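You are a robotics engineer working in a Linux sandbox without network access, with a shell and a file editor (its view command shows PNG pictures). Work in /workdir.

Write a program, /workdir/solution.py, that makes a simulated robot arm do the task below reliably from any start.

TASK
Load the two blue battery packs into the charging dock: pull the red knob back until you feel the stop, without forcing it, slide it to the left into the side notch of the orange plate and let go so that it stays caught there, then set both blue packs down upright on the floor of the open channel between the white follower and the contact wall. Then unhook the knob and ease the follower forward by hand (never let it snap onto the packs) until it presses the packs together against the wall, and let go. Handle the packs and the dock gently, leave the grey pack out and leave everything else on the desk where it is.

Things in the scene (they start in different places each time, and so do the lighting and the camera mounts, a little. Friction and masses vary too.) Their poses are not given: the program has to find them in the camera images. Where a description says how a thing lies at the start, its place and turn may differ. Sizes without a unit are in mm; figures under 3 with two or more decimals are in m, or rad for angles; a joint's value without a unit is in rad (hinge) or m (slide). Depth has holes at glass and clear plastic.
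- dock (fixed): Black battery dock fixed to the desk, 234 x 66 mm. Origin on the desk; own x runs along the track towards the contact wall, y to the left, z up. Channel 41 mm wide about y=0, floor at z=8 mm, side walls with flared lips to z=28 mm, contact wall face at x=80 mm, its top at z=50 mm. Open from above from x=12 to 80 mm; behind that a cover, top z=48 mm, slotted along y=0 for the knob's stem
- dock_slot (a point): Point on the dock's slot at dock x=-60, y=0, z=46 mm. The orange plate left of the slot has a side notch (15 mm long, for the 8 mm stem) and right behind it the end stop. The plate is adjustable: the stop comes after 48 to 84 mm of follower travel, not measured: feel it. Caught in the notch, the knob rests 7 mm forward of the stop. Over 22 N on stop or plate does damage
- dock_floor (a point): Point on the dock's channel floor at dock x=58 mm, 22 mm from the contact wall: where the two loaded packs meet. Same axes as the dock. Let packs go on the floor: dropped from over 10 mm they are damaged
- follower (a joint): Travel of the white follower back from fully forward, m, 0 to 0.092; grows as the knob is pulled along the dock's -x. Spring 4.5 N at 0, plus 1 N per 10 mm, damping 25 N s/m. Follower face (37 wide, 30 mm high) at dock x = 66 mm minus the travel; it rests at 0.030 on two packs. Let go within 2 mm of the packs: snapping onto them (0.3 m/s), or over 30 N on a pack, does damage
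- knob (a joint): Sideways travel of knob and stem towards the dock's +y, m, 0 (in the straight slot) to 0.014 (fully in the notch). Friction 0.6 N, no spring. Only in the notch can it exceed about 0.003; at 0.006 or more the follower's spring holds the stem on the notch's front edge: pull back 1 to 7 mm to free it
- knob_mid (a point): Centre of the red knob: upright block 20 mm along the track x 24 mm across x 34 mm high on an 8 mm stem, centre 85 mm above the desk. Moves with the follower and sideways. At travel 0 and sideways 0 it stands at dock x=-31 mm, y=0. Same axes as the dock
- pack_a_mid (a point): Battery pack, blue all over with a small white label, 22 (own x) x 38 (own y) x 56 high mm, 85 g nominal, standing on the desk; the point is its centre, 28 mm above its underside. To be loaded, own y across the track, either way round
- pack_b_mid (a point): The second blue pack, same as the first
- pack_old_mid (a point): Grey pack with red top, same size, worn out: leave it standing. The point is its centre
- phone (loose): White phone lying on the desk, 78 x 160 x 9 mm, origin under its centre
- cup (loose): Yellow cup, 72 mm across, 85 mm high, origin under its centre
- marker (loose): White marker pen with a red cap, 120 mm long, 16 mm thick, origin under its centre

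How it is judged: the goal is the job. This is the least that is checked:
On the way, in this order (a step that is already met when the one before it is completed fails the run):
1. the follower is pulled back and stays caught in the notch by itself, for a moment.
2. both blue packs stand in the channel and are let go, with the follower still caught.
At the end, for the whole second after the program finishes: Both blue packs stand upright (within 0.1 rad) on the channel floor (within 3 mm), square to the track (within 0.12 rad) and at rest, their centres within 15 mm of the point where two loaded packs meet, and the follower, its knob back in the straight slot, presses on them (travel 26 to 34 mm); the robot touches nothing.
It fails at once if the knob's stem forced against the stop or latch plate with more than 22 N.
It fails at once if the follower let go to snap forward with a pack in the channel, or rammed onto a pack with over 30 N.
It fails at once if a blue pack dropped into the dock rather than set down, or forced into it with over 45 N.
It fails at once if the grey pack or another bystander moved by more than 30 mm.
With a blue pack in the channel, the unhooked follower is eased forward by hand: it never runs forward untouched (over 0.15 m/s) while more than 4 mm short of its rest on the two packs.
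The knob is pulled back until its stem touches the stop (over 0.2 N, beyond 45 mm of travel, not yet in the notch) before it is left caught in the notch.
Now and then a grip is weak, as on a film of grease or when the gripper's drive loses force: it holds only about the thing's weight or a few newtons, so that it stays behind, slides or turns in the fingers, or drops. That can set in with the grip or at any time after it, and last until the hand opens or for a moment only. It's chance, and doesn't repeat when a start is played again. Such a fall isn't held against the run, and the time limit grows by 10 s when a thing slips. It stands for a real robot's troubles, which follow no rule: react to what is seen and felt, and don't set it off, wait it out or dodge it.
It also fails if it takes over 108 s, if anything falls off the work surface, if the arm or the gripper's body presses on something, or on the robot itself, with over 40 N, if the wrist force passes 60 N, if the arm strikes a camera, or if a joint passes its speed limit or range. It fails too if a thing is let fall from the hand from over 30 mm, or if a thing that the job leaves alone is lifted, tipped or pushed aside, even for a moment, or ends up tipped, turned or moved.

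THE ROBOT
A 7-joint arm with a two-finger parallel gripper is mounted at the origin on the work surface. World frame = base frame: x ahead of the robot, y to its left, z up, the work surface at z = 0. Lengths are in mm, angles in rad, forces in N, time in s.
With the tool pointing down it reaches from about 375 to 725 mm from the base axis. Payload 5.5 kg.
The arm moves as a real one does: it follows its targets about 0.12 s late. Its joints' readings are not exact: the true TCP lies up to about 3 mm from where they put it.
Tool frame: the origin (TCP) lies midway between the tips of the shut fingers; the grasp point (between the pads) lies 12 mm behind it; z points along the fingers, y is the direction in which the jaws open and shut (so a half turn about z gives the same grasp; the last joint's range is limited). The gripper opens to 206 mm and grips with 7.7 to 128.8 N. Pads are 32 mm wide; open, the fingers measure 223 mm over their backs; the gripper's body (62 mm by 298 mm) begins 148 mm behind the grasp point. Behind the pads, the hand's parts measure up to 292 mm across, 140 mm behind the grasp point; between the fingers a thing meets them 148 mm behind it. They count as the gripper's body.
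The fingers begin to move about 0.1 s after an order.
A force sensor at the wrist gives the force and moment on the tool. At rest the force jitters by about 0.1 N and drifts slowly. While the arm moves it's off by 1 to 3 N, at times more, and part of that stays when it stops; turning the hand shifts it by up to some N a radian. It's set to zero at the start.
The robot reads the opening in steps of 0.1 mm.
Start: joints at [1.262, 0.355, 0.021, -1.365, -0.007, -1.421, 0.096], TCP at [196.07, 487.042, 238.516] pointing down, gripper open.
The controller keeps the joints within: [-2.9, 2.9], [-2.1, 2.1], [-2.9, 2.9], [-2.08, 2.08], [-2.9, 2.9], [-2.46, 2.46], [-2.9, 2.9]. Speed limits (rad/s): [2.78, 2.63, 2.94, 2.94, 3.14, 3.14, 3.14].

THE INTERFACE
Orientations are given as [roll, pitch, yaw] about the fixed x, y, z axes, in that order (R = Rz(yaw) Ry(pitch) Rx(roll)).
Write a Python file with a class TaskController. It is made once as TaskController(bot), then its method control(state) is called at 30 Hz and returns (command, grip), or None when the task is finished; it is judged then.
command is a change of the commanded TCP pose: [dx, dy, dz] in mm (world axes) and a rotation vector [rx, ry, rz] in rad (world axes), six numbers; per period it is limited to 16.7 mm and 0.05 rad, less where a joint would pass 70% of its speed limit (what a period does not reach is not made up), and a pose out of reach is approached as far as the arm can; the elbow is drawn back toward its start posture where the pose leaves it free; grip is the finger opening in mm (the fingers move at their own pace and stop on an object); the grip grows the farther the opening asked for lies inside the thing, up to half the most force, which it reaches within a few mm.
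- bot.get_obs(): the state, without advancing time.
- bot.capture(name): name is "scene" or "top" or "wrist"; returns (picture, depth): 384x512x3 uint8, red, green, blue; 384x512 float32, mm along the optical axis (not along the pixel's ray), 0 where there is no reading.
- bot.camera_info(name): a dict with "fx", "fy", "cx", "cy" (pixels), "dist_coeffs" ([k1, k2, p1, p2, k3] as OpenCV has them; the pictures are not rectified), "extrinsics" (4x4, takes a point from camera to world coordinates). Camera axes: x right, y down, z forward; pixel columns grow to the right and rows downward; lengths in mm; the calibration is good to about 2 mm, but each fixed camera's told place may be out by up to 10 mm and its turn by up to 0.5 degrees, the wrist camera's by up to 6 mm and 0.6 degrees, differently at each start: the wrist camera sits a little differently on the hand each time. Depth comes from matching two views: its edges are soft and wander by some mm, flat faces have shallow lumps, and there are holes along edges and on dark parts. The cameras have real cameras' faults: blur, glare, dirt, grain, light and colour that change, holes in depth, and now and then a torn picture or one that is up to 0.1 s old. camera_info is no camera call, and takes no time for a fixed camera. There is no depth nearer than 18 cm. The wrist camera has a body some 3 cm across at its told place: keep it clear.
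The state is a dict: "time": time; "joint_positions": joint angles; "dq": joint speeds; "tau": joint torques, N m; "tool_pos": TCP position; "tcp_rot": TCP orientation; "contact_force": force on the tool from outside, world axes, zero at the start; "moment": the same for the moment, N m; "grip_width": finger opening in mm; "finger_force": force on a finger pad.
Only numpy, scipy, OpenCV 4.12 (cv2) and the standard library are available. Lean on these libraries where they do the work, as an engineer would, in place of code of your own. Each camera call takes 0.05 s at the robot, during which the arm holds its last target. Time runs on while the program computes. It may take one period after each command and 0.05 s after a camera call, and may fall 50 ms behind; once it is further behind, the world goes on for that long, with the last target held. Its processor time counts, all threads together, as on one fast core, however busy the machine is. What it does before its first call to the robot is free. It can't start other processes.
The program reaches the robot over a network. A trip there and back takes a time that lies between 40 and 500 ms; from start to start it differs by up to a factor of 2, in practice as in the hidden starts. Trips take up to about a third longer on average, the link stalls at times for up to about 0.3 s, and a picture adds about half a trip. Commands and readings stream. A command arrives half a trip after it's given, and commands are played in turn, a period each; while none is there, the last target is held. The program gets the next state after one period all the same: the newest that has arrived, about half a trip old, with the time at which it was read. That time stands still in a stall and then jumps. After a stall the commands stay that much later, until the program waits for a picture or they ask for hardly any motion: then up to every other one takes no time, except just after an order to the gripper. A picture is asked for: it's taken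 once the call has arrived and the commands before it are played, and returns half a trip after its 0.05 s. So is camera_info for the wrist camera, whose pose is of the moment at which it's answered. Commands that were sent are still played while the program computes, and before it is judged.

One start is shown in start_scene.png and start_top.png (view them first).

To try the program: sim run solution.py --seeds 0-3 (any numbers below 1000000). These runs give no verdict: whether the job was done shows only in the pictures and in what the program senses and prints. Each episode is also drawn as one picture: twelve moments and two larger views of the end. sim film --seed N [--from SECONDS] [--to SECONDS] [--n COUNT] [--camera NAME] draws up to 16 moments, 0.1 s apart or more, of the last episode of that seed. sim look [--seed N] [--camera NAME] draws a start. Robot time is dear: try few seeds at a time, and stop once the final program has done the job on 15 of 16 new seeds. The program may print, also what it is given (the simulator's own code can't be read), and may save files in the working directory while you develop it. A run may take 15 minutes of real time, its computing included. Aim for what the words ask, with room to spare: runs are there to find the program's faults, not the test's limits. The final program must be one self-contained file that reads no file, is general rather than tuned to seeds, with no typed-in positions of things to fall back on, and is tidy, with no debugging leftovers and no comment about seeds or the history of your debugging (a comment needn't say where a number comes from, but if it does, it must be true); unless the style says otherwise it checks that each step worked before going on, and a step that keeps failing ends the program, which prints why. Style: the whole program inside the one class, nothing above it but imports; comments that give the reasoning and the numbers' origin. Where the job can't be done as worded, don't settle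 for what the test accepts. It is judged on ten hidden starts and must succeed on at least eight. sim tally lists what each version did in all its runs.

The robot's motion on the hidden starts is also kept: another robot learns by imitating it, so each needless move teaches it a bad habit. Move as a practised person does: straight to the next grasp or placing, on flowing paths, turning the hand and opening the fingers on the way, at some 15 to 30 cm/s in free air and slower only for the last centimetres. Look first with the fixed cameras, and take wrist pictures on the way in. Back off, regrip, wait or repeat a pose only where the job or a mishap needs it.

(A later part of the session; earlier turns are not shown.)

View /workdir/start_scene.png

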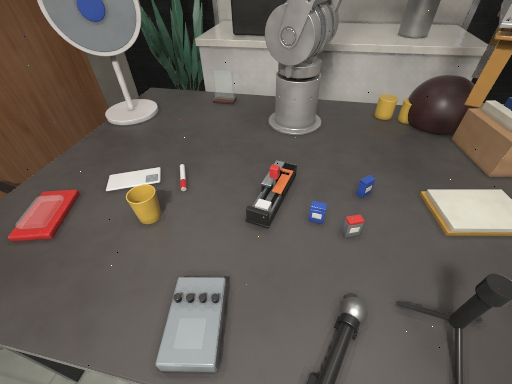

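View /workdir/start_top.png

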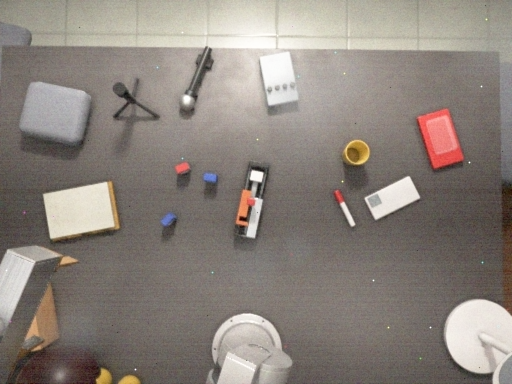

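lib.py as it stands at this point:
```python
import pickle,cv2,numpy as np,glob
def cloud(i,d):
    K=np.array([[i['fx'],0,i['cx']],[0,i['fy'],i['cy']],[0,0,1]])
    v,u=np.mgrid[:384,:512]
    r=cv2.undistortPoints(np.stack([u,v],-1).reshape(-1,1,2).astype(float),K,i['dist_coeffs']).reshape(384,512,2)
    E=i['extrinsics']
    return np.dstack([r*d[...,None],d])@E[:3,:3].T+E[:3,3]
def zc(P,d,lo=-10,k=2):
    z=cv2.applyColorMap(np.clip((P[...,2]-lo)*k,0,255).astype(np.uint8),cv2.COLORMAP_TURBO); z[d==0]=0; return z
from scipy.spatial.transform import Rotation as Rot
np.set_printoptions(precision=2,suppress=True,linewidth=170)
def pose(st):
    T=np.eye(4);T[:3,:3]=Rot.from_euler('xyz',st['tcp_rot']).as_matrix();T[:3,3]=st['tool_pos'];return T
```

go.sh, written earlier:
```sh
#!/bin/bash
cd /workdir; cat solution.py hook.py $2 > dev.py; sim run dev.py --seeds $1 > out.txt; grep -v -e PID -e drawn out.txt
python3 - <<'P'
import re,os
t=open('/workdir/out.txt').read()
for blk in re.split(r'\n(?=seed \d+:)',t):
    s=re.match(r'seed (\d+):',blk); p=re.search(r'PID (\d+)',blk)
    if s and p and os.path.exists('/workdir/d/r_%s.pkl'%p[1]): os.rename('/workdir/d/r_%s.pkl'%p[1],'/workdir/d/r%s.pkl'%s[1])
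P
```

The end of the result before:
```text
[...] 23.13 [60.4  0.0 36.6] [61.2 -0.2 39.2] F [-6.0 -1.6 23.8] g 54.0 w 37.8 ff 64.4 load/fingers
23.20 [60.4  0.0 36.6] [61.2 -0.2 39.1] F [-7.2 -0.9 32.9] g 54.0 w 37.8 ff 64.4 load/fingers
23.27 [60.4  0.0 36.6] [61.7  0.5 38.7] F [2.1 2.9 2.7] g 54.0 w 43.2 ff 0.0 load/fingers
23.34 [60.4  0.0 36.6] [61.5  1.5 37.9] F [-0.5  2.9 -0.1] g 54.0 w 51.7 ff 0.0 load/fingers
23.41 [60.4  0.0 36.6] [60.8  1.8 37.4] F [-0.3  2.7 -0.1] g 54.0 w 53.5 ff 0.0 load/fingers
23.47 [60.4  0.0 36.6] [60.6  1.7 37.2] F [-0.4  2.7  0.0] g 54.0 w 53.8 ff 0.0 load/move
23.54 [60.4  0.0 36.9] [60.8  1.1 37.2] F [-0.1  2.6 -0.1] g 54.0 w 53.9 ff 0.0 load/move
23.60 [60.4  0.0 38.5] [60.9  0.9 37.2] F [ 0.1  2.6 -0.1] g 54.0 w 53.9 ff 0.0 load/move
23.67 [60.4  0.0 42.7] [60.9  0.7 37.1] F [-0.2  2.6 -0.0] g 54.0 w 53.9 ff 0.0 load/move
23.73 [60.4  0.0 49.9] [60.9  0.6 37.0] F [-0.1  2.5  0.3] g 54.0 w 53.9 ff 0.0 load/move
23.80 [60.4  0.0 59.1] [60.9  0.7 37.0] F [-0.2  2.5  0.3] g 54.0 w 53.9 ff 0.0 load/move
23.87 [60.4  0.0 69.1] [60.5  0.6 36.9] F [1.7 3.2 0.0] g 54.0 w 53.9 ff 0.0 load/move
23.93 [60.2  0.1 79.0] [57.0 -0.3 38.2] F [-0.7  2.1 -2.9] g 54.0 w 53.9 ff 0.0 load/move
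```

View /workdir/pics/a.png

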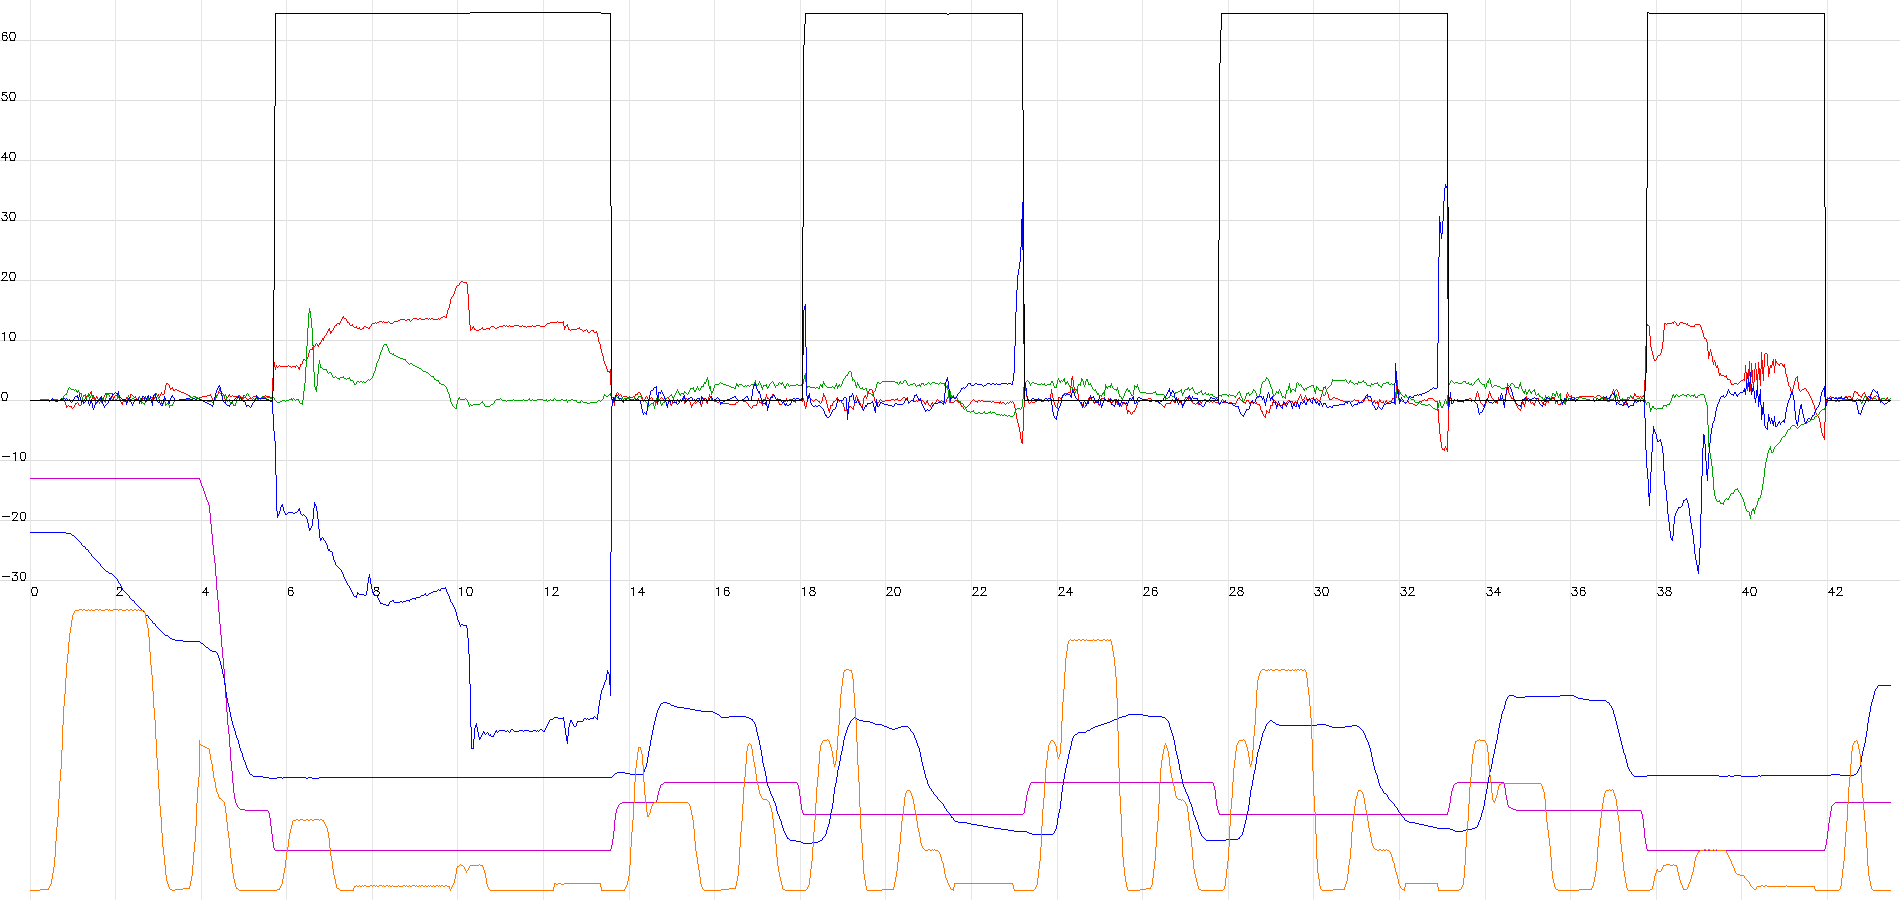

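```bash
cd /workdir; cat > caps.py <<'E'
from lib import *
import sys
rows=[]
for s in sys.argv[1:]:
  o=pickle.load(open('d/r%s.pkl'%s,'rb')); t=[]
  for n,(im,d),st in o['caps']:
    if n!='wrist': continue
    P=cloud(dict(o['info']['wrist'],extrinsics=pose(st)@o['he']),d)
    a=np.vstack([im[40:300,90:440,::-1],zc(P,d,-10,1.6)[40:300,90:440]]).copy(); cv2.putText(a,'%s %.1f'%(s,st['time']),(5,15),0,.5,(0,255,0)); t.append(a)
  while len(t)%6: t.append(t[0]*0)
  rows+=[np.hstack(t[k:k+6]) for k in range(0,len(t),6)]
cv2.imwrite('pics/b.png',np.vstack(rows))
E
python3 caps.py 4 5; python3 plot.py 4 4.8 6.3 1; python3 plot.py 4 17.3 18.6 1
```

View /workdir/pics/b.png

```text
4.80 [-32.0   0.0  76.1] [-32.8  -0.6 104.8] F [ 0.6 -0.9  0.2] g 40.0 w 44.4 ff 0.0 latch/move
4.83 [-32.0   0.0  76.0] [-32.6  -0.9 102.4] F [ 0.7 -0.1  0.4] g 40.0 w 42.6 ff 0.0 latch/move
4.87 [-32.0   0.0  76.0] [-32.0  -1.3  98.7] F [0.8 0.8 0.5] g 40.0 w 41.0 ff 0.0 latch/move
4.89 [-32.0   0.0  76.0] [-31.6  -1.4  96.5] F [0.7 0.6 0.1] g 40.0 w 40.6 ff 0.0 latch/settle
4.92 [-32.0   0.0  76.0] [-31.2  -1.5  93.7] F [0.6 0.2 0.5] g 40.0 w 40.3 ff 0.0 latch/settle
4.97 [-32.0   0.0  76.0] [-30.8  -1.4  90.1] F [ 0.2 -0.1 -0.1] g 40.0 w 40.1 ff 0.0 latch/settle
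5.00 [-32.0   0.0  76.0] [-30.8  -1.2  87.3] F [ 0.7  0.5 -0.3] g 40.0 w 40.1 ff 0.0 latch/settle
5.03 [-32.0   0.0  76.0] [-30.9  -1.0  85.2] F [ 0.6  0.6 -0.5] g 40.0 w 40.0 ff 0.0 latch/settle
5.07 [-32.0   0.0  76.0] [-31.4  -0.7  82.1] F [ 0.2  0.7 -1.1] g 40.0 w 40.0 ff 0.0 latch/settle
5.09 [-32.0   0.0  76.0] [-31.7  -0.5  80.4] F [ 0.1  1.0 -0.8] g 40.0 w 40.0 ff 0.0 latch/settle
5.13 [-32.0   0.0  76.0] [-32.3  -0.2  78.2] F [ 0.2  0.6 -1.1] g 40.0 w 40.0 ff 0.0 latch/settle
5.16 [-32.0   0.0  76.0] [-32.6  -0.0  77.2] F [ 0.3  0.4 -1.2] g 17.0 w 40.0 ff 0.0 latch/fingers
5.20 [-32.0   0.0  76.0] [-32.9   0.3  76.2] F [ 0.4  0.1 -0.8] g 17.0 w 40.0 ff 0.0 latch/fingers
5.22 [-32.0   0.0  76.0] [-32.9   0.4  76.0] F [ 0.6  0.3 -0.5] g 17.0 w 40.0 ff 0.0 latch/fingers
5.27 [-32.0   0.0  76.0] [-32.7   0.7  75.8] F [ 0.6 -0.1 -0.1] g 17.0 w 40.0 ff 0.0 latch/fingers
5.29 [-32.0   0.0  76.0] [-32.6   0.9  75.7] F [0.8 0.2 0.8] g 17.0 w 40.0 ff 0.0 latch/fingers
5.33 [-32.0   0.0  76.0] [-32.4   1.1  75.6] F [0.6 0.1 0.3] g 17.0 w 40.0 ff 0.0 latch/fingers
5.36 [-32.0   0.0  76.0] [-32.4   1.3  75.6] F [0.3 0.3 0.2] g 17.0 w 40.0 ff 0.0 latch/fingers
5.39 [-32.0   0.0  76.0] [-32.3   1.5  75.5] F [0.2 0.0 0.2] g 17.0 w 40.0 ff 0.0 latch/fingers
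5.42 [-32.0   0.0  76.0] [-32.3   1.7  75.4] F [0.4 0.6 0.2] g 17.0 w 40.0 ff 0.0 latch/fingers
5.46 [-32.0   0.0  76.0] [-32.2   1.6  75.3] F [0.6 0.4 0.2] g 17.0 w 40.0 ff 0.0 latch/fingers
5.49 [-32.0   0.0  76.0] [-32.2   1.4  75.2] F [0.8 0.3 0.3] g 17.0 w 40.0 ff 0.0 latch/fingers
5.53 [-32.0   0.0  76.0] [-32.3   1.2  75.1] F [0.6 0.1 0.1] g 17.0 w 40.0 ff 0.0 latch/fingers
5.56 [-32.0   0.0  76.0] [-32.4   0.9  74.9] F [0.5 0.4 0.1] g 17.0 w 40.0 ff 0.0 latch/fingers
5.60 [-32.0   0.0  76.0] [-32.6   0.7  74.7] F [ 0.5  0.5 -0.1] g 17.0 w 38.2 ff 0.0 latch/fingers
5.62 [-32.0   0.0  76.0] [-32.7   0.6  74.5] F [ 0.5  0.3 -0.2] g 17.0 w 34.4 ff 0.0 latch/fingers
5.67 [-32.0   0.0  76.0] [-32.9   0.5  74.4] F [ 0.4  0.1 -0.3] g 17.0 w 26.2 ff 0.0 latch/fingers
5.70 [-32.0   0.0  76.0] [-32.6   0.5  74.4] F [ 6.7  0.4 -4.4] g 17.0 w 21.6 ff 2.9 latch/fingers
5.73 [-32.0   0.0  76.0] [-32.1   0.5  74.5] F [ 5.0 -0.2 -7.5] g 17.0 w 19.7 ff 64.5 latch/fingers
5.77 [-32.0   0.0  76.0] [-32.0   0.5  74.7] F [  5.7  -0.3 -17.3] g 17.0 w 19.7 ff 64.4 latch/fingers
5.79 [-32.0   0.0  76.0] [-32.1   0.5  74.7] F [  5.4  -0.5 -19.6] g 17.0 w 19.7 ff 64.4 latch/move
5.83 [-32.0   0.0  76.0] [-32.3   0.5  74.7] F [  5.7  -0.4 -19.0] g 17.0 w 19.7 ff 64.4 latch/move
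5.86 [-32.1   0.0  76.0] [-32.4   0.5  74.7] F [  5.6  -0.2 -18.0] g 17.0 w 19.7 ff 64.4 latch/move
5.90 [-32.4   0.0  76.0] [-32.6   0.5  74.7] F [  5.6  -0.0 -17.5] g 17.0 w 19.7 ff 64.4 latch/move
5.92 [-32.9   0.0  76.0] [-32.6   0.5  74.7] F [  5.6  -0.1 -18.3] g 17.0 w 19.7 ff 64.4 latch/move
5.97 [-33.7   0.0  76.0] [-32.7   0.5  74.7] F [  5.6  -0.2 -19.2] g 17.0 w 19.7 ff 64.4 latch/move
6.00 [-34.9   0.0  76.0] [-32.7   0.5  74.7] F [  5.6  -0.0 -19.1] g 17.0 w 19.7 ff 64.4 latch/move
6.03 [-36.4   0.1  76.0] [-32.7   0.5  74.7] F [  5.8  -0.0 -18.7] g 17.0 w 19.7 ff 64.4 latch/move
6.06 [-38.2   0.1  76.0] [-32.7   0.5  74.7] F [  5.6   0.1 -18.7] g 17.0 w 19.7 ff 64.4 latch/move
6.10 [-40.3   0.1  76.0] [-32.7   0.5  74.7] F [  5.5   0.2 -18.7] g 17.0 w 19.7 ff 64.4 latch/move
6.12 [-42.5   0.1  76.0] [-32.7   0.5  74.7] F [  5.6  -0.0 -18.8] g 17.0 w 19.7 ff 64.4 latch/move
6.17 [-44.8   0.2  76.0] [-32.7   0.5  74.7] F [  5.5   0.2 -18.9] g 17.0 w 19.7 ff 64.4 latch/move
6.19 [-47.2   0.2  76.0] [-32.8   0.5  74.7] F [  5.5  -0.0 -18.8] g 17.0 w 19.7 ff 64.4 latch/move
6.23 [-49.5   0.2  76.0] [-32.8   0.5  74.7] F [  5.7   0.0 -18.7] g 17.0 w 19.7 ff 64.4 latch/move
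6.27 [-51.8   0.3  76.0] [-32.8   0.5  74.7] F [  5.5   0.1 -18.5] g 17.0 w 19.7 ff 64.4 latch/move
6.29 [-54.2   0.3  76.0] [-32.8   0.5  74.7] F [  5.2  -0.4 -18.1] g 17.0 w 19.7 ff 64.4 latch/move
17.31 [-9.5 89.6 42.5] [-7.7 90.1 65.1] F [0.2 2.8 0.3] g 54.0 w 53.9 ff 0.0 load/move
17.34 [-9.5 89.6 40.0] [-6.6 90.4 62.7] F [0.9 3.1 0.5] g 54.0 w 53.9 ff 0.0 load/move
17.38 [-9.5 89.6 37.8] [-6.2 90.7 60.2] F [0.8 2.9 0.9] g 54.0 w 53.9 ff 0.0 load/move
17.41 [-9.5 89.6 36.0] [-6.3 90.7 57.6] F [0.5 2.1 0.4] g 54.0 w 53.9 ff 0.0 load/move
17.45 [-9.5 89.6 34.7] [-7.1 90.6 54.1] F [0.1 2.4 0.0] g 54.0 w 53.9 ff 0.0 load/move
17.48 [-9.5 89.6 33.8] [-7.6 90.5 51.9] F [0.3 2.3 0.0] g 54.0 w 53.9 ff 0.0 load/move
17.52 [-9.5 89.6 33.3] [-8.6 90.4 48.1] F [-0.7  2.9  0.0] g 54.0 w 53.9 ff 0.0 load/move
17.55 [-9.5 89.6 33.1] [-9.2 90.3 45.1] F [-0.7  2.6 -0.1] g 54.0 w 53.9 ff 0.0 load/move
17.58 [-9.5 89.6 33.0] [-9.7 90.3 42.3] F [-0.6  2.9 -0.4] g 54.0 w 53.9 ff 0.0 load/move
17.61 [-9.5 89.6 33.0] [-10.0  90.2  40.3] F [-0.2  2.5 -0.2] g 54.0 w 53.9 ff 0.0 load/move
17.64 [-9.5 89.6 33.0] [-10.3  90.2  37.9] F [-0.2  1.9 -0.9] g 54.0 w 53.9 ff 0.0 load/settle
17.68 [-9.5 89.6 33.0] [-10.4  90.1  36.0] F [ 0.3  2.6 -0.6] g 54.0 w 53.9 ff 0.0 load/settle
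17.71 [-9.5 89.6 33.0] [-10.4  90.1  34.6] F [-0.2  2.8 -1.0] g 36.0 w 53.9 ff 0.0 load/fingers
17.75 [-9.5 89.6 33.0] [-10.3  90.0  33.5] F [ 0.0  2.3 -0.7] g 36.0 w 53.9 ff 0.0 load/fingers
17.77 [-9.5 89.6 33.0] [-10.2  90.0  33.2] F [ 0.2  2.5 -0.7] g 36.0 w 53.9 ff 0.0 load/fingers
17.82 [-9.5 89.6 33.0] [-9.8 90.0 32.9] F [-0.2  2.4 -0.1] g 36.0 w 53.9 ff 0.0 load/fingers
17.84 [-9.5 89.6 33.0] [-9.7 90.0 32.8] F [-0.2  2.4  0.3] g 36.0 w 53.9 ff 0.0 load/fingers
17.88 [-9.5 89.6 33.0] [-9.5 90.0 32.7] F [-0.4  2.4  0.0] g 36.0 w 53.9 ff 0.0 load/fingers
17.92 [-9.5 89.6 33.0] [-9.4 90.0 32.5] F [-0.1  2.5  0.2] g 36.0 w 53.9 ff 0.0 load/fingers
17.95 [-9.5 89.6 33.0] [-9.4 89.9 32.3] F [-0.1  2.4  0.2] g 36.0 w 52.2 ff 0.0 load/fingers
17.98 [-9.5 89.6 33.0] [-9.5 89.9 32.1] F [-0.1  2.4  0.1] g 36.0 w 48.5 ff 0.0 load/fingers
18.02 [-9.5 89.6 33.0] [-9.7 89.8 31.7] F [-0.1  2.6  0.2] g 36.0 w 41.5 ff 0.0 load/fingers
18.04 [-9.5 89.6 33.0] [-9.8 89.7 31.5] F [-0.2  2.0  0.4] g 36.0 w 39.2 ff 0.2 load/fingers
18.08 [-9.5 89.6 33.0] [-10.0  89.7  31.2] F [ 0.2  3.3 14.5] g 36.0 w 37.8 ff 57.4 load/fingers
18.11 [-9.5 89.6 33.0] [-10.0  89.7  31.2] F [-1.4  4.3 15.9] g 36.0 w 37.8 ff 64.4 load/fingers
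18.14 [-9.5 89.6 33.0] [-9.9 89.7 31.3] F [-0.9  1.8  1.7] g 36.0 w 37.8 ff 64.4 load/move
18.18 [-9.5 89.6 33.0] [-10.0  89.7  31.3] F [ 0.2  2.2 -0.3] g 36.0 w 37.8 ff 64.4 load/move
18.21 [-9.5 89.6 33.3] [-10.1  89.7  31.3] F [0.5 2.2 1.1] g 36.0 w 37.8 ff 64.4 load/move
18.24 [-9.5 89.6 33.8] [-10.0  89.7  31.3] F [ 0.2  2.2 -0.3] g 36.0 w 37.8 ff 64.4 load/move
18.27 [-9.5 89.6 34.9] [-10.1  89.6  31.4] F [-0.1  2.1 -0.9] g 36.0 w 37.8 ff 64.4 load/move
18.32 [-9.5 89.6 36.6] [-10.2  89.6  31.5] F [-0.2  2.0 -1.0] g 36.0 w 37.8 ff 64.4 load/move
18.34 [-9.5 89.6 39.1] [-10.2  89.6  31.7] F [ 0.1  2.0 -0.9] g 36.0 w 37.8 ff 64.4 load/move
18.38 [-9.5 89.6 42.4] [-10.2  89.6  31.9] F [ 0.0  2.1 -1.0] g 36.0 w 37.8 ff 64.4 load/move
18.42 [-9.5 89.6 46.3] [-10.1  89.7  32.3] F [-0.2  1.8 -0.9] g 36.0 w 37.8 ff 64.4 load/move
18.44 [-9.5 89.6 50.8] [-9.9 89.7 32.6] F [-0.2  1.9 -0.9] g 36.0 w 37.8 ff 64.4 load/move
18.48 [-9.5 89.6 55.5] [-9.6 89.9 33.1] F [-0.6  2.6 -1.1] g 36.0 w 37.8 ff 64.4 load/move
18.51 [-9.5 89.6 60.5] [-9.2 90.1 33.8] F [-0.1  2.0 -1.4] g 36.0 w 37.8 ff 64.4 load/move
18.54 [-9.5 89.6 65.5] [-8.7 90.3 34.8] F [ 1.1  3.1 -1.5] g 36.0 w 37.8 ff 64.4 load/move
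18.57 [-9.5 89.6 70.5] [-9.1 90.1 36.2] F [ 0.4  2.5 -2.6] g 36.0 w 37.8 ff 64.4 load/move
```

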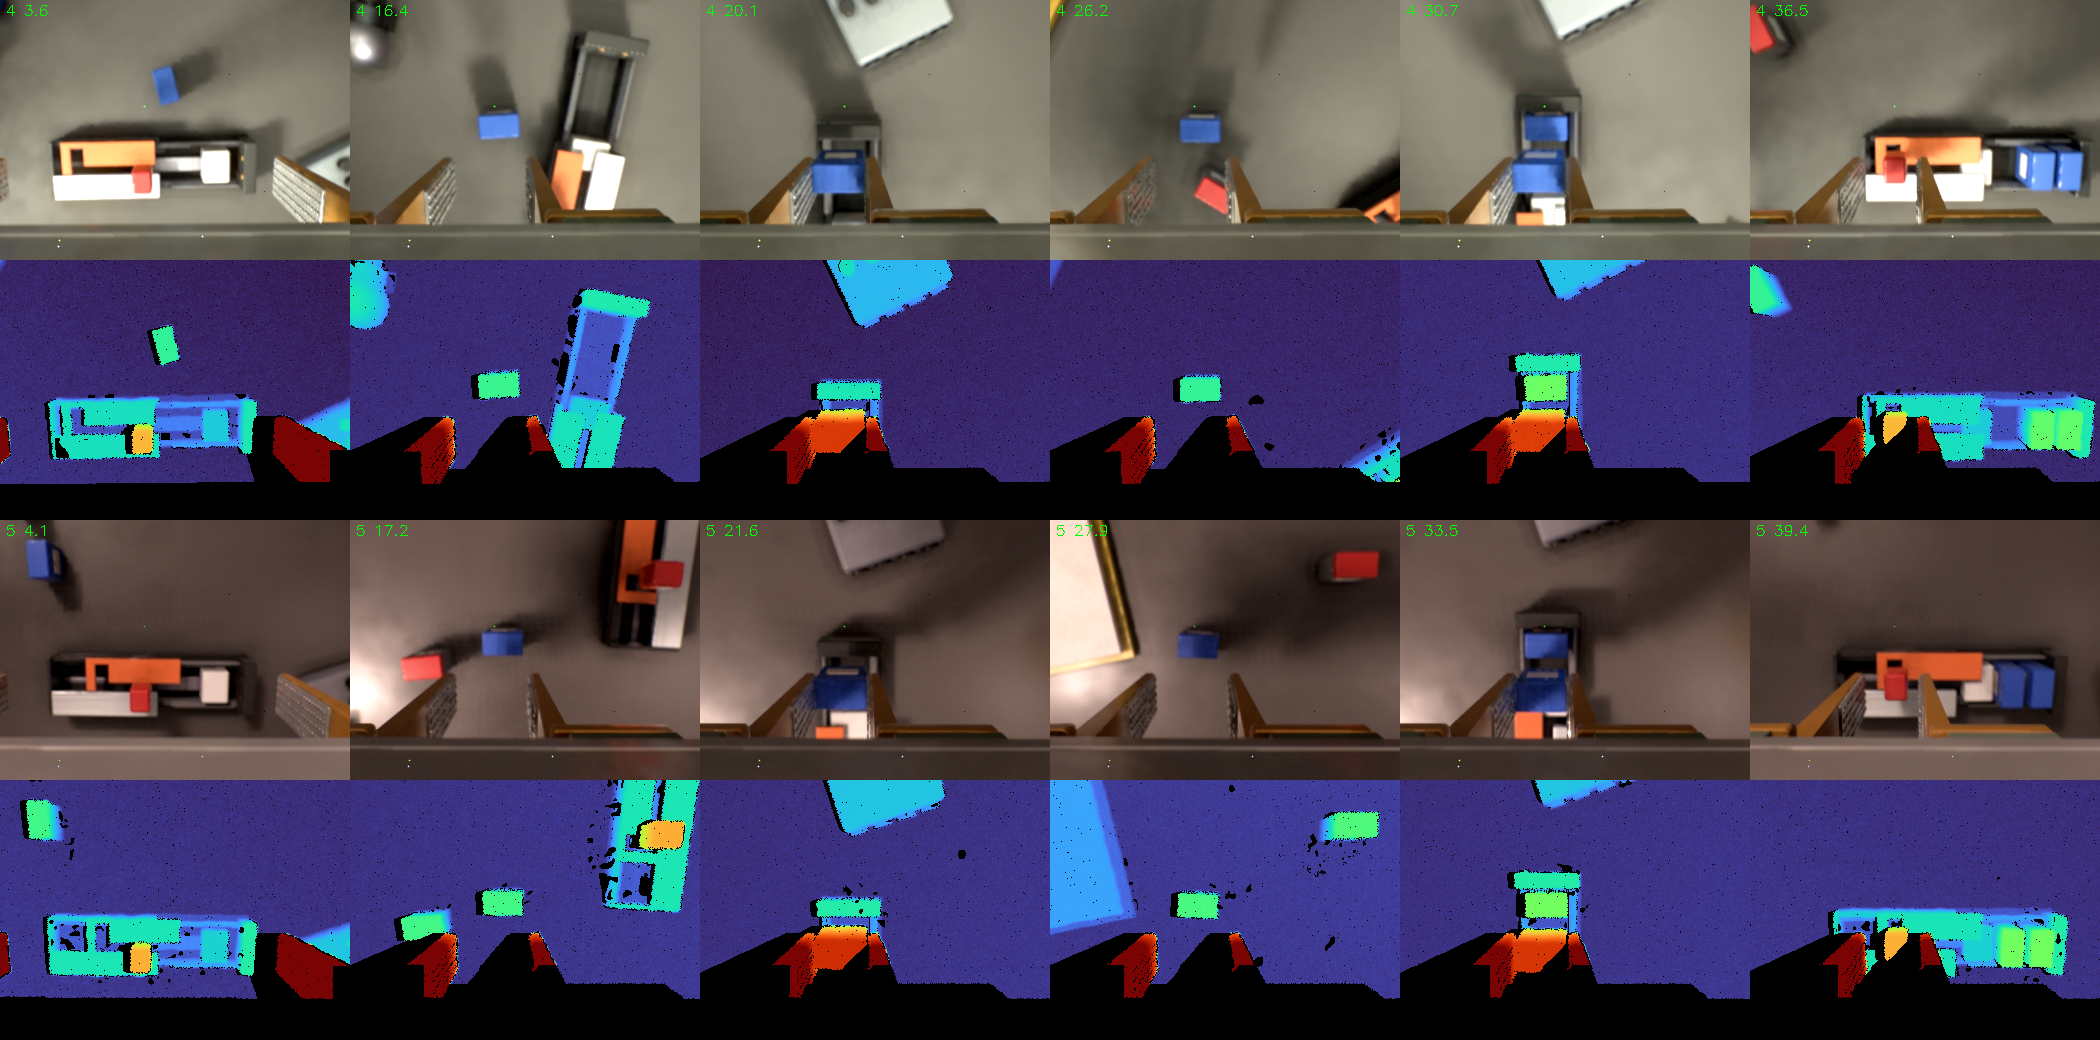

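```bash
cd /workdir; cat > x1.py <<'E'

_B2=TaskController
class TaskController(_B2):
    def latch(self):
        rot, ahead = self.knob_rot, self.dock_axis(1, 0)
        yield from self.move((self.knob_at(1, 0, 35), rot, 150.0, 40.0), (self.knob_at(1, 0), rot, 90.0))
        yield from self.settle()
        yield from self.fingers(20.2)
        for g in (20.0,19.8,19.6,19.4,19.2,19.0,18.7,18.4,19.5):
            self.grip=g
            yield from self.hold(0.5)
        yield from self.move((self.knob_at(30, 1.5), rot, 70.0))
        yield from self.hold(1)
        yield from self.move((self.pos+[0,0,3], rot, 3.0))
        yield from self.hold(1)
        yield from self.move((self.pos-[0,0,3], rot, 3.0))
        yield from self.move((self.knob_at(1, 0.5), rot, 70.0))
        yield from self.hold(0.5)
        raise self.Failed('x')
E
./go.sh 4 x1.py; python3 plot.py 4 5.3 17 3
```

```text
seed 4: ran (18.84 s, 0.26 s of it while the program computed)
  peaks (forces smoothed over 0.04 s; joint_speed as a share of its limit): {'wrist_N': 30.45, 'joint_speed': 0.22}
  printed:
    dock [611.01 -12.52  -0.25] 0.690625 78.75 0.993480032599837
    giving up: x
1 run
5.32 [-32.0  -0.0  76.0] [-32.9   0.7  75.8] F [ 0.6 -0.1  0.4] g 20.2 w 40.0 ff 0.0 latch/fingers
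5.42 [-32.0  -0.0  76.0] [-32.5   1.3  75.6] F [0.5 0.4 0.2] g 20.2 w 40.0 ff 0.0 latch/fingers
5.53 [-32.0  -0.0  76.0] [-32.2   1.6  75.3] F [0.6 0.2 0.1] g 20.2 w 40.0 ff 0.0 latch/fingers
5.62 [-32.0  -0.0  76.0] [-32.4   0.9  74.9] F [0.5 0.3 0.1] g 20.2 w 40.0 ff 0.0 latch/fingers
5.72 [-32.0  -0.0  76.0] [-32.8   0.5  74.4] F [ 0.7  0.2 -0.1] g 20.2 w 29.7 ff 0.0 latch/fingers
5.82 [-32.0  -0.0  76.0] [-32.0   0.4  74.6] F [ 4.8 -0.2 -2.6] g 20.2 w 21.3 ff 2.0 latch/fingers
5.92 [-32.0  -0.0  76.0] [-31.4   0.5  75.6] F [ 4.4 -0.2 -2.8] g 20.2 w 20.4 ff 2.0 latch/fingers
6.03 [-32.0  -0.0  76.0] [-31.2   0.6  76.2] F [ 4.6  0.0 -3.0] g 20.0 w 20.3 ff 2.1 latch/hold
6.12 [-32.0  -0.0  76.0] [-31.3   0.6  76.4] F [ 5.5  0.1 -3.8] g 20.0 w 20.3 ff 2.5 latch/hold
6.22 [-32.0  -0.0  76.0] [-31.4   0.6  76.4] F [ 5.6  0.2 -3.5] g 20.0 w 20.3 ff 2.5 latch/hold
6.32 [-32.0  -0.0  76.0] [-31.5   0.5  76.4] F [ 5.6  0.1 -3.4] g 20.0 w 20.3 ff 2.5 latch/hold
6.42 [-32.0  -0.0  76.0] [-31.5   0.5  76.4] F [ 5.7 -0.0 -3.3] g 20.0 w 20.1 ff 2.5 latch/hold
6.52 [-32.0  -0.0  76.0] [-31.5   0.5  76.4] F [ 5.5  0.3 -3.4] g 19.8 w 20.1 ff 2.5 latch/hold
6.62 [-32.0  -0.0  76.0] [-31.6   0.5  76.4] F [ 5.5  0.3 -3.3] g 19.8 w 20.0 ff 2.5 latch/hold
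6.72 [-32.0  -0.0  76.0] [-31.7   0.5  76.4] F [ 5.5  0.1 -3.5] g 19.8 w 20.0 ff 2.5 latch/hold
6.82 [-32.0  -0.0  76.0] [-31.7   0.5  76.4] F [ 5.7  0.3 -3.5] g 19.8 w 20.0 ff 2.5 latch/hold
6.92 [-32.0  -0.0  76.0] [-31.7   0.5  76.4] F [ 5.9  0.3 -3.5] g 19.8 w 20.0 ff 7.3 latch/hold
7.02 [-32.0  -0.0  76.0] [-31.8   0.5  76.4] F [ 5.7  0.3 -3.1] g 19.6 w 20.0 ff 7.7 latch/hold
7.12 [-32.0  -0.0  76.0] [-31.8   0.5  76.4] F [ 5.7  0.3 -3.4] g 19.6 w 20.0 ff 7.7 latch/hold
7.22 [-32.0  -0.0  76.0] [-31.9   0.5  76.4] F [ 5.8  0.3 -3.3] g 19.6 w 20.0 ff 7.8 latch/hold
7.32 [-32.0  -0.0  76.0] [-31.9   0.5  76.4] F [ 5.7  0.4 -3.2] g 19.6 w 20.0 ff 7.8 latch/hold
7.42 [-32.0  -0.0  76.0] [-31.9   0.5  76.4] F [ 5.8  0.4 -3.3] g 19.6 w 20.0 ff 14.7 latch/hold
7.52 [-32.0  -0.0  76.0] [-32.0   0.5  76.4] F [ 5.6  0.4 -3.4] g 19.4 w 20.0 ff 14.8 latch/hold
7.62 [-32.0  -0.0  76.0] [-32.0   0.5  76.4] F [ 6.0  0.6 -3.5] g 19.4 w 20.0 ff 14.8 latch/hold
7.72 [-32.0  -0.0  76.0] [-32.1   0.5  76.4] F [ 5.7  0.6 -3.5] g 19.4 w 20.0 ff 14.8 latch/hold
7.82 [-32.0  -0.0  76.0] [-32.1   0.5  76.4] F [ 6.1  0.7 -3.4] g 19.4 w 20.0 ff 14.8 latch/hold
7.92 [-32.0  -0.0  76.0] [-32.1   0.5  76.4] F [ 5.9  0.8 -3.6] g 19.4 w 19.8 ff 21.9 latch/hold
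8.03 [-32.0  -0.0  76.0] [-32.1   0.5  76.4] F [ 5.4  0.8 -3.3] g 19.2 w 19.8 ff 22.1 latch/hold
8.12 [-32.0  -0.0  76.0] [-32.0   0.5  76.4] F [ 4.9  0.8 -2.4] g 19.2 w 19.8 ff 22.1 latch/hold
8.22 [-32.0  -0.0  76.0] [-32.0   0.5  76.4] F [ 4.7  1.1 -2.7] g 19.2 w 19.8 ff 22.1 latch/hold
8.32 [-32.0  -0.0  76.0] [-32.0   0.5  76.4] F [ 4.9  1.3 -3.1] g 19.2 w 19.8 ff 22.1 latch/hold
8.43 [-32.0  -0.0  76.0] [-32.0   0.5  76.4] F [ 4.7  1.2 -2.8] g 19.2 w 19.8 ff 29.3 latch/hold
8.52 [-32.0  -0.0  76.0] [-32.0   0.5  76.4] F [ 4.7  1.4 -3.0] g 19.0 w 19.8 ff 29.4 latch/hold
8.62 [-32.0  -0.0  76.0] [-32.0   0.5  76.4] F [ 5.0  1.5 -3.0] g 19.0 w 19.8 ff 29.4 latch/hold
8.72 [-32.0  -0.0  76.0] [-31.9   0.5  76.4] F [ 4.9  1.5 -3.2] g 19.0 w 19.8 ff 29.4 latch/hold
8.82 [-32.0  -0.0  76.0] [-31.9   0.5  76.4] F [ 4.9  1.5 -3.2] g 19.0 w 19.8 ff 29.4 latch/hold
8.92 [-32.0  -0.0  76.0] [-31.9   0.5  76.4] F [ 4.9  1.9 -3.4] g 19.0 w 19.8 ff 36.6 latch/hold
9.03 [-32.0  -0.0  76.0] [-31.9   0.5  76.4] F [ 4.7  1.9 -3.4] g 18.7 w 19.8 ff 36.7 latch/hold
9.12 [-32.0  -0.0  76.0] [-31.9   0.5  76.4] F [ 5.0  1.8 -3.5] g 18.7 w 19.8 ff 36.7 latch/hold
9.22 [-32.0  -0.0  76.0] [-31.9   0.5  76.4] F [ 5.0  2.0 -3.5] g 18.7 w 19.8 ff 36.7 latch/hold
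9.32 [-32.0  -0.0  76.0] [-31.9   0.5  76.4] F [ 4.9  2.0 -3.5] g 18.7 w 19.8 ff 36.7 latch/hold
9.42 [-32.0  -0.0  76.0] [-31.9   0.5  76.4] F [ 4.9  2.1 -3.8] g 18.7 w 19.8 ff 47.5 latch/hold
9.53 [-32.0  -0.0  76.0] [-31.9   0.5  76.4] F [ 5.1  2.0 -3.7] g 18.4 w 19.8 ff 47.7 latch/hold
9.62 [-32.0  -0.0  76.0] [-31.9   0.5  76.4] F [ 4.9  2.1 -3.6] g 18.4 w 19.8 ff 47.7 latch/hold
9.72 [-32.0  -0.0  76.0] [-31.9   0.4  76.4] F [ 5.0  2.2 -4.1] g 18.4 w 19.8 ff 47.7 latch/hold
9.82 [-32.0  -0.0  76.0] [-31.9   0.4  76.4] F [ 5.1  2.2 -3.7] g 18.4 w 19.8 ff 47.7 latch/hold
9.92 [-32.0  -0.0  76.0] [-31.9   0.4  76.4] F [ 5.1  2.2 -4.1] g 18.4 w 19.7 ff 58.5 latch/hold
10.03 [-32.0  -0.0  76.0] [-31.9   0.4  76.4] F [ 5.0  2.4 -3.9] g 19.5 w 19.7 ff 58.7 latch/hold
10.12 [-32.0  -0.0  76.0] [-31.9   0.4  76.4] F [ 5.2  2.4 -4.2] g 19.5 w 19.7 ff 58.7 latch/hold
10.22 [-32.0  -0.0  76.0] [-31.9   0.4  76.4] F [ 5.1  2.4 -4.1] g 19.5 w 19.7 ff 58.7 latch/hold
10.32 [-32.0  -0.0  76.0] [-31.9   0.4  76.4] F [ 5.3  2.4 -4.4] g 19.5 w 19.7 ff 58.7 latch/hold
10.43 [-32.0  -0.0  76.0] [-31.9   0.4  76.4] F [ 5.1  2.6 -4.3] g 19.5 w 20.0 ff 18.8 latch/hold
10.52 [-32.1   0.0  76.0] [-31.9   0.4  76.4] F [ 5.1  2.6 -4.4] g 19.5 w 20.0 ff 18.4 latch/move
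10.62 [-33.7   0.1  76.0] [-31.9   0.4  76.4] F [ 5.4  2.6 -4.4] g 19.5 w 20.0 ff 18.4 latch/move
10.72 [-38.2   0.3  76.0] [-31.9   0.4  76.4] F [ 5.3  2.5 -4.6] g 19.5 w 20.0 ff 18.4 latch/move
10.82 [-44.8   0.7  76.0] [-31.9   0.4  76.4] F [ 5.5  2.5 -4.7] g 19.5 w 20.0 ff 18.4 latch/move
10.93 [-51.7   1.0  76.0] [-32.0   0.4  76.4] F [ 6.0  2.7 -5.3] g 19.5 w 20.0 ff 18.4 latch/move
11.02 [-57.5   1.3  76.0] [-32.0   0.4  76.4] F [ 6.3  3.0 -4.8] g 19.5 w 20.0 ff 18.4 latch/move
11.12 [-60.4   1.5  76.0] [-33.4   0.1  76.4] F [ 6.9  9.7 -4.0] g 19.5 w 20.0 ff 18.5 latch/move
11.22 [-61.0   1.5  76.0] [-37.0   0.1  76.4] F [ 8.1  7.5 -3.7] g 19.5 w 20.0 ff 18.5 latch/move
11.32 [-61.0   1.5  76.0] [-44.0   0.2  76.4] F [ 8.3  6.5 -4.7] g 19.5 w 20.0 ff 18.6 latch/hold
11.43 [-61.0   1.5  76.0] [-51.6   0.3  76.4] F [ 8.6  5.8 -6.7] g 19.5 w 20.0 ff 18.5 latch/hold
11.52 [-61.0   1.5  76.0] [-56.6   0.3  76.4] F [ 8.5  5.4 -8.7] g 19.5 w 20.0 ff 18.5 latch/hold
11.62 [-61.0   1.5  76.0] [-59.2   0.3  76.4] F [ 8.1  4.3 -9.4] g 19.5 w 20.0 ff 18.6 latch/hold
11.72 [-61.0   1.5  76.0] [-59.3   0.4  76.5] F [ 8.0  4.4 -8.9] g 19.5 w 20.0 ff 18.5 latch/hold
11.82 [-61.0   1.5  76.0] [-59.3   0.4  76.4] F [ 8.1  4.2 -8.9] g 19.5 w 20.0 ff 18.5 latch/hold
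11.92 [-61.0   1.5  76.0] [-59.3   0.4  76.4] F [ 8.3  4.4 -9.0] g 19.5 w 20.0 ff 18.5 latch/hold
12.03 [-61.0   1.5  76.0] [-59.3   0.4  76.4] F [ 8.4  4.4 -9.3] g 19.5 w 20.0 ff 18.5 latch/hold
12.12 [-61.0   1.5  76.0] [-59.3   0.3  76.5] F [ 8.5  4.6 -9.2] g 19.5 w 20.0 ff 18.5 latch/hold
12.22 [-61.0   1.5  76.0] [-59.3   0.4  76.4] F [ 8.6  4.8 -9.3] g 19.5 w 20.0 ff 18.5 latch/hold
12.32 [-61.0   1.5  76.0] [-59.3   0.3  76.4] F [ 8.4  4.8 -9.3] g 19.5 w 20.0 ff 18.5 latch/move
12.43 [-61.0   1.5  76.0] [-59.3   0.3  76.4] F [ 8.6  5.0 -9.5] g 19.5 w 20.0 ff 18.5 latch/move
12.53 [-61.0   1.5  76.2] [-59.3   0.3  76.4] F [ 8.7  4.9 -9.3] g 19.5 w 20.0 ff 18.5 latch/move
12.62 [-61.0   1.5  76.5] [-59.3   0.3  76.4] F [ 8.5  5.0 -9.3] g 19.5 w 20.0 ff 18.5 latch/move
12.72 [-61.0   1.5  76.8] [-59.3   0.3  76.5] F [ 8.6  5.1 -9.3] g 19.5 w 20.0 ff 18.5 latch/move
12.82 [-61.0   1.5  77.0] [-59.3   0.3  76.4] F [ 8.7  5.1 -9.2] g 19.5 w 20.0 ff 18.5 latch/move
12.92 [-61.0   1.5  77.4] [-59.3   0.3  76.4] F [ 8.5  4.9 -9.2] g 19.5 w 20.0 ff 18.5 latch/move
13.03 [-61.0   1.5  77.6] [-59.3   0.3  76.5] F [ 8.6  5.0 -9.2] g 19.5 w 20.0 ff 18.5 latch/move
13.12 [-61.0   1.5  78.0] [-59.3   0.3  76.5] F [ 8.6  5.0 -9.1] g 19.5 w 20.0 ff 18.5 latch/move
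13.22 [-61.0   1.5  78.3] [-59.3   0.3  76.5] F [  8.7   4.7 -12.1] g 19.5 w 20.0 ff 18.5 latch/move
13.32 [-61.0   1.5  78.5] [-59.3   0.4  76.6] F [  8.5   4.5 -19.3] g 19.5 w 20.0 ff 18.6 latch/move
13.42 [-61.0   1.5  78.8] [-59.3   0.4  76.6] F [  8.6   4.6 -21.3] g 19.5 w 20.0 ff 18.6 latch/move
13.52 [-61.0   1.5  79.0] [-59.3   0.4  76.7] F [  8.8   4.4 -23.2] g 19.5 w 20.0 ff 18.7 latch/move
13.62 [-61.0   1.5  79.0] [-59.3   0.4  76.8] F [  8.6   4.2 -27.5] g 19.5 w 20.0 ff 18.7 latch/move
13.72 [-61.0   1.5  79.0] [-59.3   0.4  76.8] F [  8.6   4.2 -29.2] g 19.5 w 20.0 ff 18.8 latch/hold
13.82 [-61.0   1.5  79.0] [-59.3   0.4  76.8] F [  8.4   3.9 -29.2] g 19.5 w 20.0 ff 18.8 latch/hold
13.92 [-61.0   1.5  79.0] [-59.3   0.4  76.8] F [  8.4   3.9 -29.2] g 19.5 w 20.0 ff 18.8 latch/hold
14.02 [-61.0   1.5  79.0] [-59.3   0.4  76.8] F [  8.6   3.9 -29.3] g 19.5 w 20.0 ff 18.8 latch/hold
14.12 [-61.0   1.5  79.0] [-59.3   0.4  76.8] F [  8.5   3.9 -29.4] g 19.5 w 20.0 ff 18.8 latch/hold
14.22 [-61.0   1.5  79.0] [-59.3   0.4  76.8] F [  8.7   3.9 -29.4] g 19.5 w 20.0 ff 18.8 latch/hold
14.32 [-61.0   1.5  79.0] [-59.3   0.4  76.8] F [  8.5   3.8 -29.5] g 19.5 w 20.0 ff 18.8 latch/hold
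14.42 [-61.0   1.5  79.0] [-59.3   0.4  76.8] F [  8.5   4.1 -29.4] g 19.5 w 20.0 ff 18.8 latch/hold
14.52 [-61.0   1.5  79.0] [-59.3   0.4  76.8] F [  8.4   3.9 -29.2] g 19.5 w 20.0 ff 18.8 latch/hold
14.62 [-61.0   1.5  79.0] [-59.3   0.4  76.8] F [  8.5   3.9 -29.3] g 19.5 w 20.0 ff 18.8 latch/hold
14.72 [-61.0   1.5  79.0] [-59.3   0.4  76.8] F [  8.6   3.9 -29.4] g 19.5 w 20.0 ff 18.8 latch/move
14.82 [-61.0   1.5  79.0] [-59.3   0.4  76.8] F [  8.6   3.9 -29.3] g 19.5 w 20.0 ff 18.8 latch/move
14.92 [-61.0   1.5  78.8] [-59.3   0.4  76.8] F [  8.6   3.9 -29.3] g 19.5 w 20.0 ff 18.8 latch/move
15.02 [-61.0   1.5  78.5] [-59.3   0.4  76.8] F [  8.5   3.8 -29.4] g 19.5 w 20.0 ff 18.8 latch/move
15.12 [-61.0   1.5  78.3] [-59.3   0.4  76.8] F [  8.4   3.9 -29.3] g 19.5 w 20.0 ff 18.8 latch/move
15.22 [-61.0   1.5  78.0] [-59.3   0.4  76.8] F [  8.4   4.0 -29.4] g 19.5 w 20.0 ff 18.8 latch/move
15.32 [-61.0   1.5  77.7] [-59.3   0.4  76.8] F [  8.7   4.0 -29.4] g 19.5 w 20.0 ff 18.8 latch/move
15.42 [-61.0   1.5  77.4] [-59.3   0.4  76.8] F [  8.5   3.9 -29.2] g 19.5 w 20.0 ff 18.8 latch/move
15.52 [-61.0   1.5  77.1] [-59.3   0.4  76.8] F [  8.4   3.9 -29.4] g 19.5 w 20.0 ff 18.8 latch/move
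15.62 [-61.0   1.5  76.8] [-59.3   0.4  76.8] F [  8.6   3.9 -29.4] g 19.5 w 20.0 ff 18.8 latch/move
15.72 [-61.0   1.5  76.5] [-59.3   0.5  76.8] F [  8.6   2.3 -28.5] g 19.5 w 20.0 ff 18.8 latch/move
15.82 [-61.0   1.5  76.2] [-59.3   0.5  76.8] F [  8.6   2.2 -28.7] g 19.5 w 20.0 ff 18.8 latch/move
15.93 [-61.0   1.5  76.0] [-59.3   0.5  76.8] F [  8.7   2.2 -28.6] g 19.5 w 20.0 ff 18.8 latch/move
16.02 [-61.0   1.5  76.0] [-59.3   0.5  76.8] F [  8.7   2.2 -28.6] g 19.5 w 20.0 ff 18.8 latch/move
16.12 [-61.0   1.5  76.0] [-59.4   0.4  76.8] F [  8.8   2.9 -26.1] g 19.5 w 20.0 ff 18.7 latch/move
16.22 [-60.1   1.5  76.0] [-59.4   0.4  76.7] F [  8.5   3.2 -24.3] g 19.5 w 20.0 ff 18.7 latch/move
16.32 [-56.6   1.3  76.0] [-59.4   0.4  76.7] F [  8.6   3.1 -24.3] g 19.5 w 20.0 ff 18.7 latch/move
16.43 [-50.5   1.1  76.0] [-59.4   0.4  76.7] F [  8.4   3.1 -24.2] g 19.5 w 20.0 ff 18.7 latch/move
16.52 [-43.5   0.9  76.0] [-59.1   0.5  76.8] F [  6.2   0.6 -26.2] g 19.5 w 20.0 ff 18.9 latch/move
16.62 [-37.2   0.7  76.0] [-55.7   1.1  76.9] F [  6.0  -0.1 -29.6] g 19.5 w 20.0 ff 19.2 latch/move
16.73 [-33.2   0.5  76.0] [-49.2   0.5  77.1] F [  4.0   0.9 -31.3] g 19.5 w 20.0 ff 18.7 latch/move
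16.82 [-32.1   0.5  76.0] [-41.6   1.1  77.0] F [  3.2  -0.5 -22.9] g 19.5 w 20.0 ff 18.6 latch/move
16.92 [-32.0   0.5  76.0] [-34.1   1.3  76.9] F [  4.4  -0.6 -17.0] g 19.5 w 20.0 ff 18.6 latch/hold
```

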